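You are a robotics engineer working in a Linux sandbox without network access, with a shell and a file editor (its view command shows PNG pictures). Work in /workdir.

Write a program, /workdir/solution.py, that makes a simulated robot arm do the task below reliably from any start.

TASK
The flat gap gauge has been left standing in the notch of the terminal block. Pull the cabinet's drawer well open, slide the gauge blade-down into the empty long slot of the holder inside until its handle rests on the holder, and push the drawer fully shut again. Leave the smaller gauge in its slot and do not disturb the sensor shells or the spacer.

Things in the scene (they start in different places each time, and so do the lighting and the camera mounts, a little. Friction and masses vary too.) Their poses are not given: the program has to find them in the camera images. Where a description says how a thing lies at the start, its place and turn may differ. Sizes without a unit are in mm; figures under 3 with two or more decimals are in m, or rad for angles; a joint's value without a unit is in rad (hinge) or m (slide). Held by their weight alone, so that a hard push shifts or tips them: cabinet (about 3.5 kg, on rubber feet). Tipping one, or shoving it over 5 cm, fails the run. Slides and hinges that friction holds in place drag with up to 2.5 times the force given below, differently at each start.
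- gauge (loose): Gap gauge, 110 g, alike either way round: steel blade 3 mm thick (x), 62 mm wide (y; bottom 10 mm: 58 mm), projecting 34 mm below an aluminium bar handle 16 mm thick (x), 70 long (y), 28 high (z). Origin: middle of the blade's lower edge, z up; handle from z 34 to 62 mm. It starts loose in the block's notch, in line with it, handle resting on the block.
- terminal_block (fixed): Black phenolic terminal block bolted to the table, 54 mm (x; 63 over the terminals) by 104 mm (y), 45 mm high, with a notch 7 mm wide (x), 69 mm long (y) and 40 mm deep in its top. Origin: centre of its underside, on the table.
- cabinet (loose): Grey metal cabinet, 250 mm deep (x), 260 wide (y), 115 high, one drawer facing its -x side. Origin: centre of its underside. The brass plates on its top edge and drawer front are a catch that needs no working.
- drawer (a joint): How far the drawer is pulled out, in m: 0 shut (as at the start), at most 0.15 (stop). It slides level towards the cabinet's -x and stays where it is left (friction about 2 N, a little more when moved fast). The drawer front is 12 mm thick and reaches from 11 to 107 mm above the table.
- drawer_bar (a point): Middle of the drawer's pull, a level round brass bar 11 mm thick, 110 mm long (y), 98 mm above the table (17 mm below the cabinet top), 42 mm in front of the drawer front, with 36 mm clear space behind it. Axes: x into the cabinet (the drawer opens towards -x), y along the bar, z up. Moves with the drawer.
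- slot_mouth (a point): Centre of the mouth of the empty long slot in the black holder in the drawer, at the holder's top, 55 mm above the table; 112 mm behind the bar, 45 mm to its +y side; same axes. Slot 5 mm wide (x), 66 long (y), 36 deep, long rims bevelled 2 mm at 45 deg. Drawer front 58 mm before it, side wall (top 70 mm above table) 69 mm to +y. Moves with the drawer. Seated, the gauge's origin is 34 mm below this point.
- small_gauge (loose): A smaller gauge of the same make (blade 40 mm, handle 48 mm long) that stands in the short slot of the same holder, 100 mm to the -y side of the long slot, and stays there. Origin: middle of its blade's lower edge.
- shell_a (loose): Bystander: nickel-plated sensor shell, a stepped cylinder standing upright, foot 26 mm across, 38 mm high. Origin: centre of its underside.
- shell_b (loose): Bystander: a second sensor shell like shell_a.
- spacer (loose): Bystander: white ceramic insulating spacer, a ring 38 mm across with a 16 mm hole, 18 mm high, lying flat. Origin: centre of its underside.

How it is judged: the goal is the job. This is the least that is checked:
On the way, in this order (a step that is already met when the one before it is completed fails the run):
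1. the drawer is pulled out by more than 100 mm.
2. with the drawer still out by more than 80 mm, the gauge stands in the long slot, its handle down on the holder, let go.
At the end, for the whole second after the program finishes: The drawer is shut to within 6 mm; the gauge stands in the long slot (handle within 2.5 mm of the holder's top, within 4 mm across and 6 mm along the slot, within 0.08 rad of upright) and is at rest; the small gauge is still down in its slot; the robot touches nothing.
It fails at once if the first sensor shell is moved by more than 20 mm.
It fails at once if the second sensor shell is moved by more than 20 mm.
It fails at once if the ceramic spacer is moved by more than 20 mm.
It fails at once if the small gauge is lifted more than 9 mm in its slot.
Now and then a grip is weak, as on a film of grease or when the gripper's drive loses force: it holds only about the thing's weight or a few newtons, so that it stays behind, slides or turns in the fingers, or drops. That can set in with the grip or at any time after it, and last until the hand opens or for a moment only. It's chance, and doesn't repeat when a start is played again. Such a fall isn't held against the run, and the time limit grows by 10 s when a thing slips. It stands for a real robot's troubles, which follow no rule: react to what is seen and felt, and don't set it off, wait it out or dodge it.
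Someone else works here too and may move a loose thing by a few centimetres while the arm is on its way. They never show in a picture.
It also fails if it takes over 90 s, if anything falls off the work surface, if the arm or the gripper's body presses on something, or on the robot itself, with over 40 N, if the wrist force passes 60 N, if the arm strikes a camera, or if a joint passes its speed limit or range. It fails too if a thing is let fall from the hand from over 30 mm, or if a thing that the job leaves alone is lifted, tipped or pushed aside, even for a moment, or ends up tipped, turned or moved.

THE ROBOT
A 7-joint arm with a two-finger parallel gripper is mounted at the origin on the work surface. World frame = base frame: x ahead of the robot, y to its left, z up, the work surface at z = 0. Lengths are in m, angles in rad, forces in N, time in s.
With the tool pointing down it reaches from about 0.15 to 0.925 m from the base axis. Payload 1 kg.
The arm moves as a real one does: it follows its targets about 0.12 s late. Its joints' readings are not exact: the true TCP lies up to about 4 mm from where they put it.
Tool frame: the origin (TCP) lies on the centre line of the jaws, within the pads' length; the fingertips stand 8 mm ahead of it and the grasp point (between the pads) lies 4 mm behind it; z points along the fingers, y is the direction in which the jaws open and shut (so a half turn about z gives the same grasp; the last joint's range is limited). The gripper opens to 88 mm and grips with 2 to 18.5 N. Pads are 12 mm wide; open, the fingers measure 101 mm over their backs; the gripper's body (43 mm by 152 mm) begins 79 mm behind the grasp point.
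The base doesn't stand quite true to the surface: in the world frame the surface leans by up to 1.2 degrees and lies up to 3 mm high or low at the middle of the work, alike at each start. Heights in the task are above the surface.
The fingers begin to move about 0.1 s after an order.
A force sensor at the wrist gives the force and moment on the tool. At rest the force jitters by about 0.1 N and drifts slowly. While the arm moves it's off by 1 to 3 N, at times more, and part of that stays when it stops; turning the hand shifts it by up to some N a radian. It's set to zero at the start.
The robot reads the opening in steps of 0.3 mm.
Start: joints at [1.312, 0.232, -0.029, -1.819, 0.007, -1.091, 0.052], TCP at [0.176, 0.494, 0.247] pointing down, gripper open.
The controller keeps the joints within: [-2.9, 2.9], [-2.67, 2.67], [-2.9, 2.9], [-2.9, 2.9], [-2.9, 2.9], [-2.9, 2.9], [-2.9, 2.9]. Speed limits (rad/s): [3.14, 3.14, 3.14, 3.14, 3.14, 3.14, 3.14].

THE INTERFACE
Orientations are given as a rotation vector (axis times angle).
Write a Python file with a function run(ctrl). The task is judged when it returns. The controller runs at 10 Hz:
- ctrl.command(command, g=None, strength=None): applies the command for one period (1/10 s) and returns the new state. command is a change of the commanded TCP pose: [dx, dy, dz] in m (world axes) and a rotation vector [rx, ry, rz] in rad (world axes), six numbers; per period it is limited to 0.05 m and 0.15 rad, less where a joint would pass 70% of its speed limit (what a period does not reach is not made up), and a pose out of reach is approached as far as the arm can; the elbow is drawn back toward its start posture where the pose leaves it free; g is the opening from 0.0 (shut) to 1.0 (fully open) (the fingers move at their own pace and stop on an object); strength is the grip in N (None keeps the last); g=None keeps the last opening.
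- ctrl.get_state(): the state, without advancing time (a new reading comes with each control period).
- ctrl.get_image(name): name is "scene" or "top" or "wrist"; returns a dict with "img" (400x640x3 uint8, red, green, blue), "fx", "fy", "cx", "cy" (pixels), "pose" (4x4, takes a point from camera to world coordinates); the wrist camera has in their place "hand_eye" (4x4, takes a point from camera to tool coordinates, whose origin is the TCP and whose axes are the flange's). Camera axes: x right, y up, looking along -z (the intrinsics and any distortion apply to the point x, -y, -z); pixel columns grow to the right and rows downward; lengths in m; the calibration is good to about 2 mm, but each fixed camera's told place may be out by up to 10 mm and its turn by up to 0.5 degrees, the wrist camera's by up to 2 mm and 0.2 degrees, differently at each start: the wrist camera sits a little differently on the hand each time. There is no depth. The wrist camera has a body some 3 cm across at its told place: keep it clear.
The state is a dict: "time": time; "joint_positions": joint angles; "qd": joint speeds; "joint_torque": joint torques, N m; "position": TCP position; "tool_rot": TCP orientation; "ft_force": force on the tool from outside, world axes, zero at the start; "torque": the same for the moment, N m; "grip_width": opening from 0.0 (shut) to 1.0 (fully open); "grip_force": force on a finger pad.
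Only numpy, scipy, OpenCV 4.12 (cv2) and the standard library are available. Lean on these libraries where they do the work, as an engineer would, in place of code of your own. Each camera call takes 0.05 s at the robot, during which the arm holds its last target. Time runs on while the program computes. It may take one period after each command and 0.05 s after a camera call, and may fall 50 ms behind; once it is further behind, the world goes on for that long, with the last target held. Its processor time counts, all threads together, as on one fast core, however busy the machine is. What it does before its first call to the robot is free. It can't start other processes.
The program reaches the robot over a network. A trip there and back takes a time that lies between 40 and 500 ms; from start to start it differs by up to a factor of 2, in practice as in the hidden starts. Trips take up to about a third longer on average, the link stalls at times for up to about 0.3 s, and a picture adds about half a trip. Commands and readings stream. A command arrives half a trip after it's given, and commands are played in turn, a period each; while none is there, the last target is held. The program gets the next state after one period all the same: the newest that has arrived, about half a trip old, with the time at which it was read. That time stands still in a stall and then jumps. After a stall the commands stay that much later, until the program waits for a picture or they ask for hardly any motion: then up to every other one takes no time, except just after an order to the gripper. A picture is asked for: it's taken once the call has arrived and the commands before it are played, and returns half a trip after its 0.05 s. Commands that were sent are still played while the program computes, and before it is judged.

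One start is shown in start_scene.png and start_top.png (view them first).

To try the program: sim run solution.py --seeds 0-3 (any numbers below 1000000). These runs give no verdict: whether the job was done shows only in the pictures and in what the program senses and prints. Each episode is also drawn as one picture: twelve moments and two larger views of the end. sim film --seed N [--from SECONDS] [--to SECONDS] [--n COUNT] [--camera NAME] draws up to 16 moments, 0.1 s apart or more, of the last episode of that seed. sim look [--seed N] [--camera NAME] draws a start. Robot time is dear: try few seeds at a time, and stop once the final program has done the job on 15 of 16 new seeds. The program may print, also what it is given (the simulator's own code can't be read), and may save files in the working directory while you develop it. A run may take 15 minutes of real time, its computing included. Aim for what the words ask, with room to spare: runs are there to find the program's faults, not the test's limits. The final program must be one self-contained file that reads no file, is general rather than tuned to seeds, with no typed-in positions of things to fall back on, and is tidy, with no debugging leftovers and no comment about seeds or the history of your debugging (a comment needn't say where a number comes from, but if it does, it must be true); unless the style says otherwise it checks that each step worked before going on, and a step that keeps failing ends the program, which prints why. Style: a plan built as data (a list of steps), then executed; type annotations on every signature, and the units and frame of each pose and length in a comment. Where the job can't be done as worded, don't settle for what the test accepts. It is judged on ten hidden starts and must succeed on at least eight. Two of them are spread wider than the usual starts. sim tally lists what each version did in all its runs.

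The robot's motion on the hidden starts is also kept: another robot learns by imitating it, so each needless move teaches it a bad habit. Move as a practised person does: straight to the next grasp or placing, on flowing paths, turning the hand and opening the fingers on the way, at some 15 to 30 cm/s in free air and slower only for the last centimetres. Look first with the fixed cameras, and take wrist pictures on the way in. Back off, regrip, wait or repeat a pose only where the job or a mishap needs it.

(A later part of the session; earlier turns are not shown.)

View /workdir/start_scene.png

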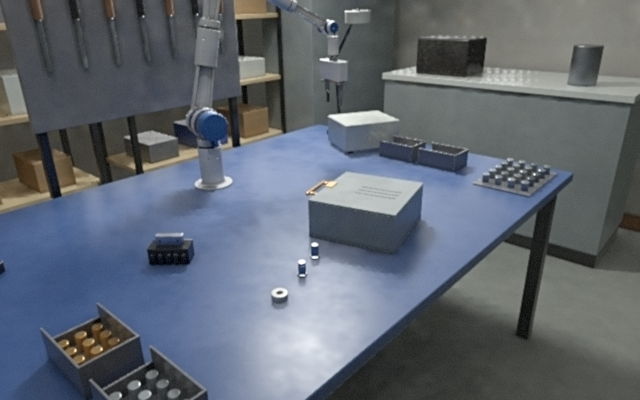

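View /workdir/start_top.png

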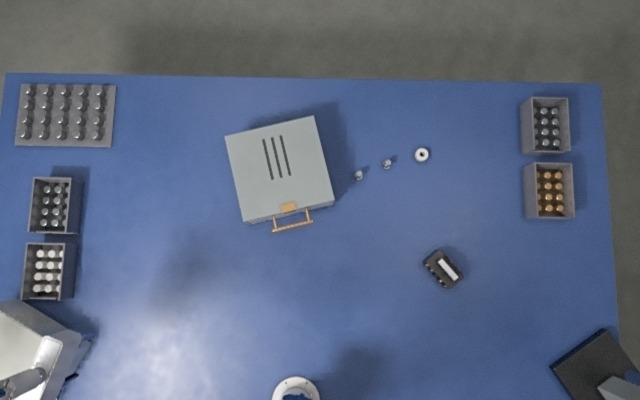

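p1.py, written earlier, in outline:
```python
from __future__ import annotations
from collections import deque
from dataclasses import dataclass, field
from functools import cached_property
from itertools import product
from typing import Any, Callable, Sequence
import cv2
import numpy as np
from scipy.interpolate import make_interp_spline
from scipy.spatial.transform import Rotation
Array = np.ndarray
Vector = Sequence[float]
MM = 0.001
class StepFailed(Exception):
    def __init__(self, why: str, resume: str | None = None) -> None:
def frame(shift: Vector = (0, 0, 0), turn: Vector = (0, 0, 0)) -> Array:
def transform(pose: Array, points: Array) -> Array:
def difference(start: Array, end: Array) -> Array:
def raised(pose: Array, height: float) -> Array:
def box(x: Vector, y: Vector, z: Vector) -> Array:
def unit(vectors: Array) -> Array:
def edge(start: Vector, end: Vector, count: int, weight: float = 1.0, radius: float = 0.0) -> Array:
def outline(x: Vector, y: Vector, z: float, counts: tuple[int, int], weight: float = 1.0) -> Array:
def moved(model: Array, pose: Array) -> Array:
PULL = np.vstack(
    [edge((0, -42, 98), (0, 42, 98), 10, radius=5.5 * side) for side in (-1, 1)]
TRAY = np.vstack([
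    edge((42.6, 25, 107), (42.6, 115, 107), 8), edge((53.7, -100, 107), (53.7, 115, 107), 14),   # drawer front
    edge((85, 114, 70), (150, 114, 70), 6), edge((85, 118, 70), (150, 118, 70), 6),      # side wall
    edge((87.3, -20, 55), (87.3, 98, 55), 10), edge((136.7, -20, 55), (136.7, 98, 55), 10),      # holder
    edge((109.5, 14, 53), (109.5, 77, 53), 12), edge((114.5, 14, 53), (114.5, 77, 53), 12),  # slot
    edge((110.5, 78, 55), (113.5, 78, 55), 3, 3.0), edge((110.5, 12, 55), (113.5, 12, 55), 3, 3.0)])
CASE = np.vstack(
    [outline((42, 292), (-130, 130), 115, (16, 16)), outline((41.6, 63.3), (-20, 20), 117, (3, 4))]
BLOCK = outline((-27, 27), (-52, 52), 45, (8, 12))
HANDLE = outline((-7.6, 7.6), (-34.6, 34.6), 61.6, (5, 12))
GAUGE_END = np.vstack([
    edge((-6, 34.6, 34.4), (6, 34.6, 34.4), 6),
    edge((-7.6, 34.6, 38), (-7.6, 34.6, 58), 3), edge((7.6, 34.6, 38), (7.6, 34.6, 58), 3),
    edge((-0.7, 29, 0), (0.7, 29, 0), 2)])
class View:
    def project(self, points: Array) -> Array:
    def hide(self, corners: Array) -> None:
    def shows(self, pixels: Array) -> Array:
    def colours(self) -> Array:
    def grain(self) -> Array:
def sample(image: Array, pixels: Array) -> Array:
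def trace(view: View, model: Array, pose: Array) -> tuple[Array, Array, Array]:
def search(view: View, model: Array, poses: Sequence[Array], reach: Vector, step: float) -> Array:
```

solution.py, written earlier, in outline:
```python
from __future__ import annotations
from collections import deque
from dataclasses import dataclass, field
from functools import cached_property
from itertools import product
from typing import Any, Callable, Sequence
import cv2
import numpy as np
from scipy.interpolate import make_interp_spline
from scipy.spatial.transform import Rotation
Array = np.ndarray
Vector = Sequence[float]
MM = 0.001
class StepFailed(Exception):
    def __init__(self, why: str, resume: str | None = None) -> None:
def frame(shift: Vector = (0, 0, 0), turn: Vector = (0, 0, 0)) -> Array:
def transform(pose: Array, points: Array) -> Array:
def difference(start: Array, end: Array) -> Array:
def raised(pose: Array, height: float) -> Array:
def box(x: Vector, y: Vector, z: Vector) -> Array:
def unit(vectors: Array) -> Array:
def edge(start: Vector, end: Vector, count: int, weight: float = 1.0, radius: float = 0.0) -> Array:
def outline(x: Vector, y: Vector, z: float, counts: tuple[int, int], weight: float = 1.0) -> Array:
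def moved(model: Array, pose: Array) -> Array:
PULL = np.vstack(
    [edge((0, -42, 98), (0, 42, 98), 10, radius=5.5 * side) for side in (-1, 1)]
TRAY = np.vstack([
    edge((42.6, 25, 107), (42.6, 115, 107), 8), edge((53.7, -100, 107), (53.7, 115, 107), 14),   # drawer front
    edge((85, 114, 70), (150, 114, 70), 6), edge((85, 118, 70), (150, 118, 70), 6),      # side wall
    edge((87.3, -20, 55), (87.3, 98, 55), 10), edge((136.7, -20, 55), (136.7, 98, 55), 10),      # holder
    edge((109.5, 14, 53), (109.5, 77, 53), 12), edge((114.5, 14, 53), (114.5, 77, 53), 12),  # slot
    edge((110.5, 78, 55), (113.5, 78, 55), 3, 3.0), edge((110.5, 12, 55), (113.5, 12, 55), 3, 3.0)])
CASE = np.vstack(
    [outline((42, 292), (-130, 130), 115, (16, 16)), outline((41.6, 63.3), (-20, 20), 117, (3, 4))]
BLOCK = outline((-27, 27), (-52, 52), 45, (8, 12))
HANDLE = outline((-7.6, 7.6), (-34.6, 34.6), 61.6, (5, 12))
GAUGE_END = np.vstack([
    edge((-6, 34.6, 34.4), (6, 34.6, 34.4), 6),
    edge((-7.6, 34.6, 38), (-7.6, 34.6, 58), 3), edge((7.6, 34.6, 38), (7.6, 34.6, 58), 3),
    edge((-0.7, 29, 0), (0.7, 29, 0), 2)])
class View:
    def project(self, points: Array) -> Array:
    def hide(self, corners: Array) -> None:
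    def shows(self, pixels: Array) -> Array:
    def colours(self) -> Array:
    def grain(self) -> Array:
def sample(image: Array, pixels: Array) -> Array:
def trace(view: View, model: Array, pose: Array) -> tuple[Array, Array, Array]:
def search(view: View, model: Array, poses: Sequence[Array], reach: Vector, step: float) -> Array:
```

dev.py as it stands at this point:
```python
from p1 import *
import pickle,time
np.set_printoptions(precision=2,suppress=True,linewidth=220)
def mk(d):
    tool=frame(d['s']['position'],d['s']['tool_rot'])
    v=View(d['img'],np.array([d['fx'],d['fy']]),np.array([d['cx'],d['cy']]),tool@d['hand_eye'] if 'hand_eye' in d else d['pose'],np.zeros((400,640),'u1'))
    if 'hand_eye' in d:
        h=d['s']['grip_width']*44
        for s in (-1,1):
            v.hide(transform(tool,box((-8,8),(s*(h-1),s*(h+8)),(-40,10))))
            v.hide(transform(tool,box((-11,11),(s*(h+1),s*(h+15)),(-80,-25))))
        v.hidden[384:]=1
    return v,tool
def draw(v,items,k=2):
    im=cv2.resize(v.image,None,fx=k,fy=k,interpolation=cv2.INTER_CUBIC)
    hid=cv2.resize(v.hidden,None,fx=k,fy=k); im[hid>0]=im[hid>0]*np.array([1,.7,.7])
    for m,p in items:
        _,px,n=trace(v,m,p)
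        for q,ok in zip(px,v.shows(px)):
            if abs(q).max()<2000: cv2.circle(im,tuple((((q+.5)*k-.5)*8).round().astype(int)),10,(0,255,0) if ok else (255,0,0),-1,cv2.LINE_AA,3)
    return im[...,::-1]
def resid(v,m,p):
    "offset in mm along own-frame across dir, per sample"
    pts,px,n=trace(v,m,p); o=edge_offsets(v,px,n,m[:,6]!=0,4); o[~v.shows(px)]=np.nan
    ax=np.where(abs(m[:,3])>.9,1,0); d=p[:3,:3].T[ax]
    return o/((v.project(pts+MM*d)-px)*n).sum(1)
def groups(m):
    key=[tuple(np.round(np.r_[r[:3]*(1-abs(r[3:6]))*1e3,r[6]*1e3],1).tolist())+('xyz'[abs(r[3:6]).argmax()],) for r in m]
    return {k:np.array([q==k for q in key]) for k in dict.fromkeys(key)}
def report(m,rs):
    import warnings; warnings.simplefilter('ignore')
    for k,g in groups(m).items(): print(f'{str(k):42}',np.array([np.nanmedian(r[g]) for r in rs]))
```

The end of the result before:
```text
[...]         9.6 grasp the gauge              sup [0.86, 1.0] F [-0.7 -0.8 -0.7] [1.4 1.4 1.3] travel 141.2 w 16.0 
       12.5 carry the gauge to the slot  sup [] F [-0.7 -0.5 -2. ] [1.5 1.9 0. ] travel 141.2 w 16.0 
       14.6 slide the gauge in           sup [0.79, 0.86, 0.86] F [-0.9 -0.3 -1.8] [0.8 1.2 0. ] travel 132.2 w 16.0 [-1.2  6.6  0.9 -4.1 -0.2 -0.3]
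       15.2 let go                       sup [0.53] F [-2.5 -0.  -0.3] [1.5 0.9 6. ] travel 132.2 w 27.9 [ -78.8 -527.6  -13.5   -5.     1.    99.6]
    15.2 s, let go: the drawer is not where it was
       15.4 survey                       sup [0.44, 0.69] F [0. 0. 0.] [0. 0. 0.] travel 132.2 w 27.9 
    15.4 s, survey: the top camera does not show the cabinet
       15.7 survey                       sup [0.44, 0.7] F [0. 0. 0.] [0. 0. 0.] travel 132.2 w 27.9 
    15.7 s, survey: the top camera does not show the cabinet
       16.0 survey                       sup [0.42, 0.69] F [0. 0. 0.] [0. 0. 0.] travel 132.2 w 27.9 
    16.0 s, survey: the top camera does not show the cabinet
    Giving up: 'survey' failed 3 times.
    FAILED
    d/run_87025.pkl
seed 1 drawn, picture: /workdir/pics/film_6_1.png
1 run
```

```bash
cd /workdir; cat > show.py <<'E'
from solution import *
import pickle,sys
from dev import draw
np.set_printoptions(precision=1,suppress=True,linewidth=220)
L=pickle.load(open(f'd/run_{sys.argv[1]}.pkl','rb'))
ims=[]
for i,d in enumerate(L['pics']):
    if len(sys.argv)>2 and str(i) not in sys.argv[2].split(','): continue
    if len(sys.argv)==2 and d['name']!='wrist': continue
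    fs=[f for f in L['fits'] if f[0]==i][-3:]
    v=View(d['img'],np.array([d['fx'],d['fy']]),np.array([d['cx'],d['cy']]),fs[0][4] if fs else np.eye(4),fs[-1][5] if fs else np.zeros((400,640),'u1'))
    im=draw(v,[(f[1],f[2]) for f in fs]).copy(); cv2.putText(im,f"{i} t={d['s']['time']:.1f}",(10,30),0,1,(0,255,255),2); ims.append(im)
    print(i,d['name'],d['s']['time'],d['s']['position']*1e3,[(np.r_[f[2][:3,3],np.arctan2(f[2][1,0],f[2][0,0])]*1e3,round(f[3],2)) for f in fs])
if len(ims)%2: ims.append(ims[0]*0)
cv2.imwrite('d/a.png',np.vstack([np.hstack(ims[i:i+2]) for i in range(0,len(ims),2)]))
E
cat > lg.py <<'E'
import pickle,sys,numpy as np
np.set_printoptions(precision=1,suppress=True,linewidth=220)
L=pickle.load(open(f'd/run_{sys.argv[1]}.pkl','rb')); p=L['pics'][0]['s']['position'].copy(); M={k:n for n,k in L['marks']}
for k,(c,g,s) in enumerate(L['log']):
    p=p+c[:3]
    if float(sys.argv[2])<=s['time']<=float(sys.argv[3]): print('%.2f'%s['time'],p*1e3,'v%3.0f'%(np.linalg.norm(c[:3])*1e4),(s['position']-p)*1e3,s['ft_force'],'%.0f %.1f %.1f'%(g*88,s['grip_width']*88,s['grip_force']),'q7 %.2f'%s['joint_positions'][6],M.get(k,''))
E
sed -i 's/from p1 import/from solution import/' dev.py; python3 show.py 87025; python3 lg.py 87025 2 16
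```

View /workdir/d/a.png

```text
1 wrist 2.5 [482.  183.4 159.3] [(array([508.4, 157.3,  -0.3, 373.1]), 0.74)]
2 wrist 5.675 [377.9 105.9  91.7] [(array([375.1, 110.4,  -1.9, 365.8]), 0.8)]
3 wrist 8.1333 [ 568.  -300.4  135.3] [(array([ 583.6, -326.2,   -4.5,  466. ]), 0.86), (array([ 583.5, -325.8,    6.6,  466.1]), 1.0)]
4 wrist 12.9167 [464.3 192.1 147.1] [(array([460.7, 198.1, 100. , 364.4]), 0.79), (array([379.6, 112.9,   0.1, 366.5]), 0.86), (array([503.2, 159.7,   0.4, 366.9]), 0.86)]
5 wrist 15.1583 [472.  189.4  67.4] [(array([378.8, 113.4,   2.3, 372.2]), 0.53)]
2.04 [473.7 193.7 160.9] v192 [-44.1  43.9  13.3] [-0.2  0.9  0.3] 36 35.9 0.0 q7 -1.31 
2.14 [479.  188.4 159.4] v 77 [-30.9  30.    9.7] [ 0.6  2.2 -0.4] 36 35.9 0.0 q7 -1.40 
2.24 [484.2 183.1 157.9] v 75 [-20.2  18.4   6.7] [ 2.   0.9 -0.6] 36 35.9 0.0 q7 -1.48 
2.60 [486.1 181.1 156. ] v 34 [-2.5  1.8  2.8] [ 0.3  0.7 -0.1] 36 35.9 0.0 q7 -1.58 
2.71 [491.8 174.9 150.2] v102 [-7.8  8.4  8.3] [0.3 0.4 0.2] 36 35.9 0.0 q7 -1.58 
2.81 [501.1 164.8 140.1] v170 [-15.6  17.4  17.1] [0.1 0.8 0.5] 36 35.9 0.0 q7 -1.58 
2.90 [507.3 158.2 124.8] v177 [-18.1  20.5  28.9] [-0.2  1.   0.2] 36 35.9 0.0 q7 -1.59 
3.01 [508.3 157.1 112.5] v125 [-11.4  13.7  33.2] [-0.4  0.8  0.1] 36 35.9 0.0 q7 -1.61 
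3.11 [508.3 157.1 104.5] v 80 [-3.5  5.5 29. ] [ 0.8 -0.2 -0.2] 36 35.9 0.0 q7 -1.63 
3.21 [508.3 157.1  97.1] v 74 [ 0.6  1.2 23. ] [ 1.3  0.2 -1.4] 36 35.9 0.0 q7 -1.64 
3.30 [508.3 157.1  93.7] v 34 [ 0.5  0.2 16.4] [ 0.2  0.7 -0.4] 36 35.9 0.0 q7 -1.65 
3.39 [508.3 157.1  93.7] v  0 [0.4 0.4 9. ] [ 0.5  0.3 -0.1] 36 35.9 0.0 q7 -1.65 
3.50 [508.3 157.1  93.7] v  0 [0.1 0.6 2.9] [ 0.2  0.8 -0.3] 36 35.9 0.0 q7 -1.65 
3.60 [508.3 157.1  93.7] v  0 [0.1 0.7 0.8] [ 0.5  0.7 -0.5] 0 35.9 0.0 q7 -1.65 
3.70 [508.3 157.1  93.7] v  0 [0.3 0.6 0.5] [ 0.5  0.6 -0.1] 0 35.9 0.0 q7 -1.65 
3.81 [508.3 157.1  93.7] v  0 [0.3 0.5 0.2] [ 0.3  0.7 -0.2] 0 32.9 0.0 q7 -1.64 
3.90 [508.3 157.1  93.7] v  0 [ 0.2  0.5 -0.1] [ 0.2  0.8 -0.1] 0 18.6 0.0 q7 -1.64 
4.00 [508.3 157.1  93.7] v  0 [-1.8 -0.4 -0.3] [-3.8 -0.1  4.3] 0 10.3 16.0 q7 -1.64 
4.11 [504.5 155.7  93.8] v 40 [ 1.9  1.  -0.5] [-4.5 -0.4  5. ] 0 10.3 16.0 q7 -1.64 pull the drawer open
4.19 [495.3 152.1  94. ] v 99 [11.2  4.6 -0.7] [-4.9 -0.5  5. ] 0 10.3 16.0 q7 -1.64 
4.30 [480.8 146.5  94.2] v155 [25.6 10.2 -0.8] [-1.   0.5  0.6] 0 10.3 16.0 q7 -1.64 
4.40 [466.1 140.7  94.2] v158 [38.8 15.4 -0.6] [ 7.3  1.9 -8.9] 0 10.3 16.0 q7 -1.64 
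4.51 [451.4 134.9  93.8] v158 [42.4 16.8 -0.2] [ 6.5  1.6 -7.6] 0 10.3 16.0 q7 -1.64 
4.61 [436.6 129.1  93.5] v158 [43.  17.   0.2] [ 6.6  0.5 -7.5] 0 10.3 16.0 q7 -1.64 
4.70 [421.9 123.2  93.2] v158 [44.2 17.5  0.5] [ 6.4 -0.1 -8.1] 0 10.3 16.0 q7 -1.64 
4.81 [407.2 117.4  92.8] v158 [43.3 17.2  0.9] [ 5.8  0.8 -6.4] 0 10.3 16.0 q7 -1.64 
4.91 [392.8 111.6  92.5] v155 [43.4 17.2  1.2] [ 5.6  0.7 -6.1] 0 10.3 16.0 q7 -1.64 
5.01 [383.6 108.   92.3] v 99 [38.3 15.2  1.5] [ 5.3  0.8 -4.5] 0 10.3 16.0 q7 -1.64 
5.09 [379.9 106.5  92.1] v 40 [30.1 12.   1.7] [ 5.4  1.1 -3.8] 0 10.3 16.0 q7 -1.64 
5.21 [379.9 106.5  92.1] v  0 [15.   6.   1.7] [ 5.1  1.  -1.9] 0 10.3 16.0 q7 -1.64 
5.31 [379.9 106.5  92.1] v  0 [6.5 2.6 1.6] [3.8 0.9 1.1] 0 10.3 16.0 q7 -1.64 
5.41 [379.9 106.5  92.1] v  0 [3.2 1.4 1.6] [4.2 0.6 2.4] 36 10.3 16.0 q7 -1.64 
5.74 [379.9 106.5  96. ] v 39 [-3.1 -0.9 -4.8] [ 0.2  0.6 -0.1] 36 32.6 0.0 q7 -1.64 grasp the gauge
5.88 [379.9 106.5 107.7] v117 [ -2.9  -0.8 -16.4] [ 0.2  0.5 -0.1] 36 35.9 0.0 q7 -1.64 
5.97 [380.7 104.7 126.2] v186 [ -3.1   1.  -32.1] [-0.3  0.4 -0.5] 36 35.9 0.0 q7 -1.64 
6.08 [384.8  95.8 138.6] v159 [ -6.5  10.5 -35.3] [ 0.7 -0.1  0.3] 36 35.9 0.0 q7 -1.64 
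6.15 [393.   78.1 142.4] v198 [-13.8  28.2 -27.8] [ 0.6  1.  -0.2] 36 35.9 0.0 q7 -1.63 
6.27 [404.1  54.  141.9] v266 [-21.2  47.5  -9.8] [0.1 1.2 1. ] 36 35.9 0.0 q7 -1.65 
6.35 [415.7  28.9 141.4] v277 [-27.4  62.2  -2. ] [-0.3  1.  -0.2] 36 35.9 0.0 q7 -1.68 
6.47 [427.3   3.7 140.8] v277 [-27.1  62.2   2.4] [ 0.7  0.5 -0.7] 36 35.9 0.0 q7 -1.76 
6.58 [438.8 -21.4 140.3] v277 [-27.6  63.1   2.8] [-0.7  1.1  0.7] 36 35.9 0.0 q7 -1.84 
6.67 [450.4 -46.5 139.8] v277 [-28.8  65.8   2.8] [ 0.1 -0.4  0.6] 36 35.9 0.0 q7 -1.90 
6.77 [462.  -71.6 139.2] v277 [-30.9  70.    2.8] [0.1 0.4 0.4] 36 35.9 0.0 q7 -1.97 
6.88 [473.6 -96.7 138.7] v277 [-30.3  69.4   2.9] [1.1 0.6 0.1] 36 35.9 0.0 q7 -2.04 
6.97 [ 485.2 -121.8  138.2] v277 [-30.2  69.6   2.9] [-0.6  1.3  0.3] 36 35.9 0.0 q7 -2.10 
7.08 [ 496.7 -146.9  137.6] v277 [-30.1  69.5   2.9] [0.4 1.1 1.2] 36 35.9 0.0 q7 -2.17 
7.17 [ 508.3 -172.1  137.1] v277 [-30.4  68.5   3.1] [-0.5  1.4 -0.4] 36 35.9 0.0 q7 -2.22 
7.28 [ 519.9 -197.2  136.6] v277 [-30.6  67.8   3.2] [ 0.6 -0.5 -0.6] 36 35.9 0.0 q7 -2.28 
7.38 [ 531.5 -222.3  136. ] v277 [-30.6  67.9   3.2] [-0.6  0.4  0.2] 36 35.9 0.0 q7 -2.33 
7.46 [ 543.1 -247.4  135.5] v277 [-32.4  72.1   3.4] [1.  0.5 1.3] 36 35.9 0.0 q7 -2.37 
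7.56 [ 553.9 -270.9  135. ] v259 [-31.7  70.6   3.4] [-0.2  0.3 -0.4] 36 35.9 0.0 q7 -2.41 
7.67 [ 562.1 -288.7  134.6] v196 [-26.3  59.2   3.2] [ 0.6 -0.8 -0. ] 36 35.9 0.0 q7 -2.45 
7.78 [ 565.7 -296.4  134.5] v 85 [-18.6  42.4   2.8] [ 0.3 -0.1  0.8] 36 35.9 0.0 q7 -2.49 
7.88 [ 568.8 -303.1  134.3] v 74 [-12.   27.8   2.4] [ 0.4  0.7 -0.2] 36 35.9 0.0 q7 -2.51 
8.23 [ 570.1 -305.1  131.2] v 39 [-1.4  3.2  3.8] [ 0.4  0.9 -0.2] 36 35.9 0.0 q7 -2.54 
8.34 [ 574.  -311.1  122. ] v117 [-5.1  9.  12.9] [0.5 0.6 0.1] 36 35.9 0.0 q7 -2.54 
8.44 [ 580.1 -320.4  106. ] v195 [-10.4  17.2  27.1] [ 0.1  1.  -0. ] 36 35.9 0.0 q7 -2.54 
8.53 [ 583.2 -325.1   88.3] v185 [-11.4  19.   40.9] [-0.   0.9  0. ] 36 35.9 0.0 q7 -2.54 
8.62 [ 583.5 -325.7   75.6] v127 [-7.1 12.7 43.1] [0.7 1.4 0.1] 36 35.9 0.0 q7 -2.54 
8.74 [ 583.5 -325.7   66.4] v 93 [-2.1  4.1 33. ] [ 0.6 -0.1 -0.6] 36 35.9 0.0 q7 -2.54 
8.84 [ 583.5 -325.7   58.5] v 79 [-0.1  0.6 25.3] [ 0.9 -0.3  0.1] 36 35.9 0.0 q7 -2.54 
8.93 [ 583.5 -325.7   54.6] v 39 [ 0.6 -0.1 19.8] [-0.3  0.8 -0.5] 36 35.9 0.0 q7 -2.54 
9.03 [ 583.5 -325.7   54.6] v  0 [ 0.5  0.1 10.2] [ 0.5  0.2 -0.4] 36 35.9 0.0 q7 -2.54 
9.12 [ 583.5 -325.7   54.6] v  0 [0.4 0.4 4.2] [0.1 0.8 0.2] 36 35.9 0.0 q7 -2.54 
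9.23 [ 583.5 -325.7   54.6] v  0 [0.3 0.5 1. ] [0.5 0.8 0.2] 0 35.9 0.0 q7 -2.53 
9.34 [ 583.5 -325.7   54.6] v  0 [0.4 0.4 0.5] [0.2 0.6 0.1] 0 35.9 0.0 q7 -2.53 
9.42 [ 583.5 -325.7   54.6] v  0 [0.3 0.4 0.2] [0.3 0.8 0.1] 0 34.6 0.0 q7 -2.53 
9.54 [ 583.5 -325.7   54.6] v  0 [ 0.2  0.5 -0.3] [1.4 1.4 1.3] 0 16.0 5.9 q7 -2.53 
9.64 [ 583.5 -325.7   54.6] v  0 [ 0.2  0.4 -0.3] [0.5 0.7 0.3] 0 16.0 16.0 q7 -2.53 
9.71 [ 583.5 -325.7   58.3] v 38 [ 0.2  0.4 -4.1] [ 0.6  0.7 -0. ] 0 16.0 16.0 q7 -2.52 carry the gauge to the slot
9.84 [ 583.5 -325.7   69.6] v113 [ -0.    0.6 -15.4] [ 0.4  0.7 -1. ] 0 16.0 16.0 q7 -2.52 
9.94 [ 583.5 -325.7   85.1] v155 [ -0.4   0.8 -29.5] [ 0.5  0.6 -1.8] 0 16.0 16.0 q7 -2.52 
10.03 [ 583.5 -325.7  101.5] v164 [ -1.6   1.4 -41.2] [ 0.5  0.6 -2. ] 0 16.0 16.0 q7 -2.52 
10.14 [ 583.4 -325.1  124.5] v229 [ -1.1   0.6 -49.4] [ 1.1  0.  -1.1] 0 16.0 16.0 q7 -2.52 
10.24 [ 581.9 -318.7  150.5] v268 [  1.4  -6.4 -58.8] [ 0.7  0.5 -0.6] 0 16.0 16.0 q7 -2.51 
10.34 [ 578.6 -304.3  169.4] v240 [  4.7 -20.6 -58.4] [ 1.3 -0.4 -1.5] 0 16.0 16.0 q7 -2.51 
10.42 [ 573.3 -281.6  180.3] v257 [  9.2 -42.1 -51.9] [ 0.   0.3 -1.9] 0 16.0 16.0 q7 -2.51 
10.54 [ 567.3 -255.4  183. ] v271 [ 13.2 -59.6 -25.1] [ 0.  -0.4 -1.8] 0 16.0 16.0 q7 -2.49 
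10.61 [ 561.1 -228.9  183. ] v272 [ 18.  -76.  -12.7] [ 1.5 -0.1 -1.3] 0 16.0 16.0 q7 -2.47 
10.74 [ 555.  -202.4  183. ] v272 [ 17.3 -72.    0.2] [ 0.2  0.8 -1.5] 0 16.0 16.0 q7 -2.43 
10.84 [ 548.9 -175.9  183. ] v272 [ 17.2 -72.1   2.3] [-0.7  1.4 -0.5] 0 16.0 16.0 q7 -2.39 
10.93 [ 542.8 -149.5  183. ] v272 [ 17.6 -73.9   2.5] [ 0.7  1.1 -0.3] 0 16.0 16.0 q7 -2.35 
11.03 [ 536.7 -123.   183. ] v272 [ 17.7 -73.8   2.4] [-0.4 -0.1 -0.4] 0 16.0 16.0 q7 -2.31 
11.14 [530.6 -96.5 183. ] v272 [ 17.3 -71.5   2.4] [ 0.5  0.8 -1.9] 0 16.0 16.0 q7 -2.25 
11.24 [524.4 -70.  183. ] v272 [ 17.4 -71.5   2.4] [ 0.4  1.7 -0.8] 0 16.0 16.0 q7 -2.20 
11.32 [518.3 -43.6 183. ] v272 [ 18.5 -75.8   2.4] [ 0.1  1.9 -1.4] 0 16.0 16.0 q7 -2.16 
11.44 [512.2 -17.1 183. ] v272 [ 17.6 -71.4   2.4] [ 0.1 -0.5 -2. ] 0 16.0 16.0 q7 -2.10 
11.53 [506.1   9.4 183. ] v272 [ 18.2 -73.5   2.4] [ 0.3 -0.5 -1.4] 0 16.0 16.0 q7 -2.05 
11.64 [500.   35.9 183. ] v272 [ 17.7 -71.3   2.4] [ 0.1 -0.3 -1.3] 0 16.0 16.0 q7 -1.98 
11.73 [493.9  62.4 183. ] v272 [ 18.3 -73.4   2.4] [ 0.6 -0.2 -1.2] 0 16.0 16.0 q7 -1.93 
11.84 [487.7  88.8 183. ] v272 [ 17.9 -71.2   2.4] [ 0.2  0.3 -0.1] 0 16.0 16.0 q7 -1.87 
11.94 [481.6 115.3 183. ] v272 [ 18.  -71.1   2.4] [ 1.  0. -1.] 0 16.0 16.0 q7 -1.80 
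12.04 [475.5 141.8 183. ] v272 [ 18.1 -71.1   2.4] [ 1.3  0.7 -1.5] 0 16.0 16.0 q7 -1.74 
12.13 [469.8 166.3 182.4] v252 [ 18.2 -71.3   3. ] [ 0.6  0.8 -2. ] 0 16.0 16.0 q7 -1.69 
12.23 [466.  182.9 175. ] v185 [ 16.  -61.3  10.5] [ 0.1  1.5 -1. ] 0 16.0 16.0 q7 -1.62 
12.34 [464.2 190.7 161.1] v160 [ 11.1 -41.4  24.3] [ 1.1  0.1 -1.6] 0 16.0 16.0 q7 -1.56 
12.43 [463.9 192.2 150. ] v112 [  7.2 -22.8  33.1] [ 0.3  0.2 -0.8] 0 16.0 16.0 q7 -1.51 
12.53 [463.9 192.2 146.2] v 38 [ 4.7 -8.1 28.5] [ 0.1  0.8 -0.4] 0 16.0 16.0 q7 -1.48 
12.64 [463.9 192.2 146.2] v  0 [ 1.6 -0.8 13.9] [ 0.5  1.  -1.2] 0 16.0 16.0 q7 -1.46 slide the gauge in
13.02 [465.4 191.6 143.1] v 35 [-1.   0.7  3.9] [ 0.4  0.4 -1.3] 0 16.0 16.0 q7 -1.46 
13.12 [469.2 190.  134.1] v 99 [-4.8  2.5 12.7] [ 0.4  0.8 -1. ] 0 16.0 16.0 q7 -1.46 
13.22 [471.5 189.  123.2] v112 [-6.3  3.  21.5] [ 0.6  0.2 -0.5] 0 16.0 16.0 q7 -1.46 
13.32 [471.7 189.  112.5] v107 [-3.9  2.4 26.6] [ 0.8  1.2 -1.2] 0 16.0 16.0 q7 -1.47 
13.39 [471.7 189.  112.5] v  0 [-1.4  1.8 19.7] [ 0.3  1.2 -1.7] 0 16.0 16.0 q7 -1.47 
13.51 [471.7 189.  107.4] v 52 [ 0.1  0.4 12.1] [ 0.4  0.6 -1.6] 0 16.0 16.0 q7 -1.48 
13.61 [471.7 189.  104.1] v 33 [-0.6 -0.2  9. ] [ 0.4  0.2 -1.8] 0 16.0 16.0 q7 -1.48 
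13.72 [471.7 189.  100.8] v 33 [0.4 0.3 9.4] [ 0.1  0.4 -1.5] 0 16.0 16.0 q7 -1.48 
13.79 [471.7 189.   97.5] v 33 [ 0.5  0.4 10. ] [ 0.7  0.5 -1.5] 0 16.0 16.0 q7 -1.48 
13.90 [471.7 189.   91.7] v 58 [ 0.3  0.4 12.2] [ 0.5  0.6 -1.3] 0 16.0 16.0 q7 -1.48 
14.02 [471.7 189.   85.1] v 66 [ 0.   0.3 15. ] [-0.9 -0.3 -0.6] 0 16.0 16.0 q7 -1.48 
14.11 [471.7 189.   78.6] v 66 [-0.1  0.2 17.3] [-0.1  0.1 -0.9] 0 16.0 16.0 q7 -1.48 
14.21 [471.7 189.   73. ] v 56 [-0.1  0.2 16.9] [-0.4  0.1 -0.5] 0 16.0 16.0 q7 -1.48 
14.32 [471.7 189.   69.7] v 33 [-0.1  0.2 13.1] [-0.6  0.4 -1.1] 0 16.0 16.0 q7 -1.49 
14.41 [471.7 189.   67.2] v 25 [-0.1  0.2 10. ] [-0.5  0.6 -1.2] 0 16.0 16.0 q7 -1.49 
14.52 [471.7 189.   67.2] v  0 [-0.1  0.3  4.9] [-0.7  0.6 -1.3] 0 16.0 16.0 q7 -1.49 
14.62 [471.7 189.   67.2] v  0 [-0.1  0.2  1.9] [-0.5  0.5 -1.3] 0 16.0 16.0 q7 -1.49 
14.72 [471.7 189.   67.2] v  0 [-0.1  0.3  1.1] [-2.5  0.1  6. ] 28 16.0 16.0 q7 -1.49 let go
14.82 [471.7 189.   67.2] v  0 [-0.1  0.3  1.2] [-2.4 -0.   4.7] 28 16.0 16.0 q7 -1.49 
14.90 [471.7 189.   67.2] v  0 [0.6 0.6 1. ] [ 1.5  0.9 -0.3] 28 18.0 0.0 q7 -1.49
```

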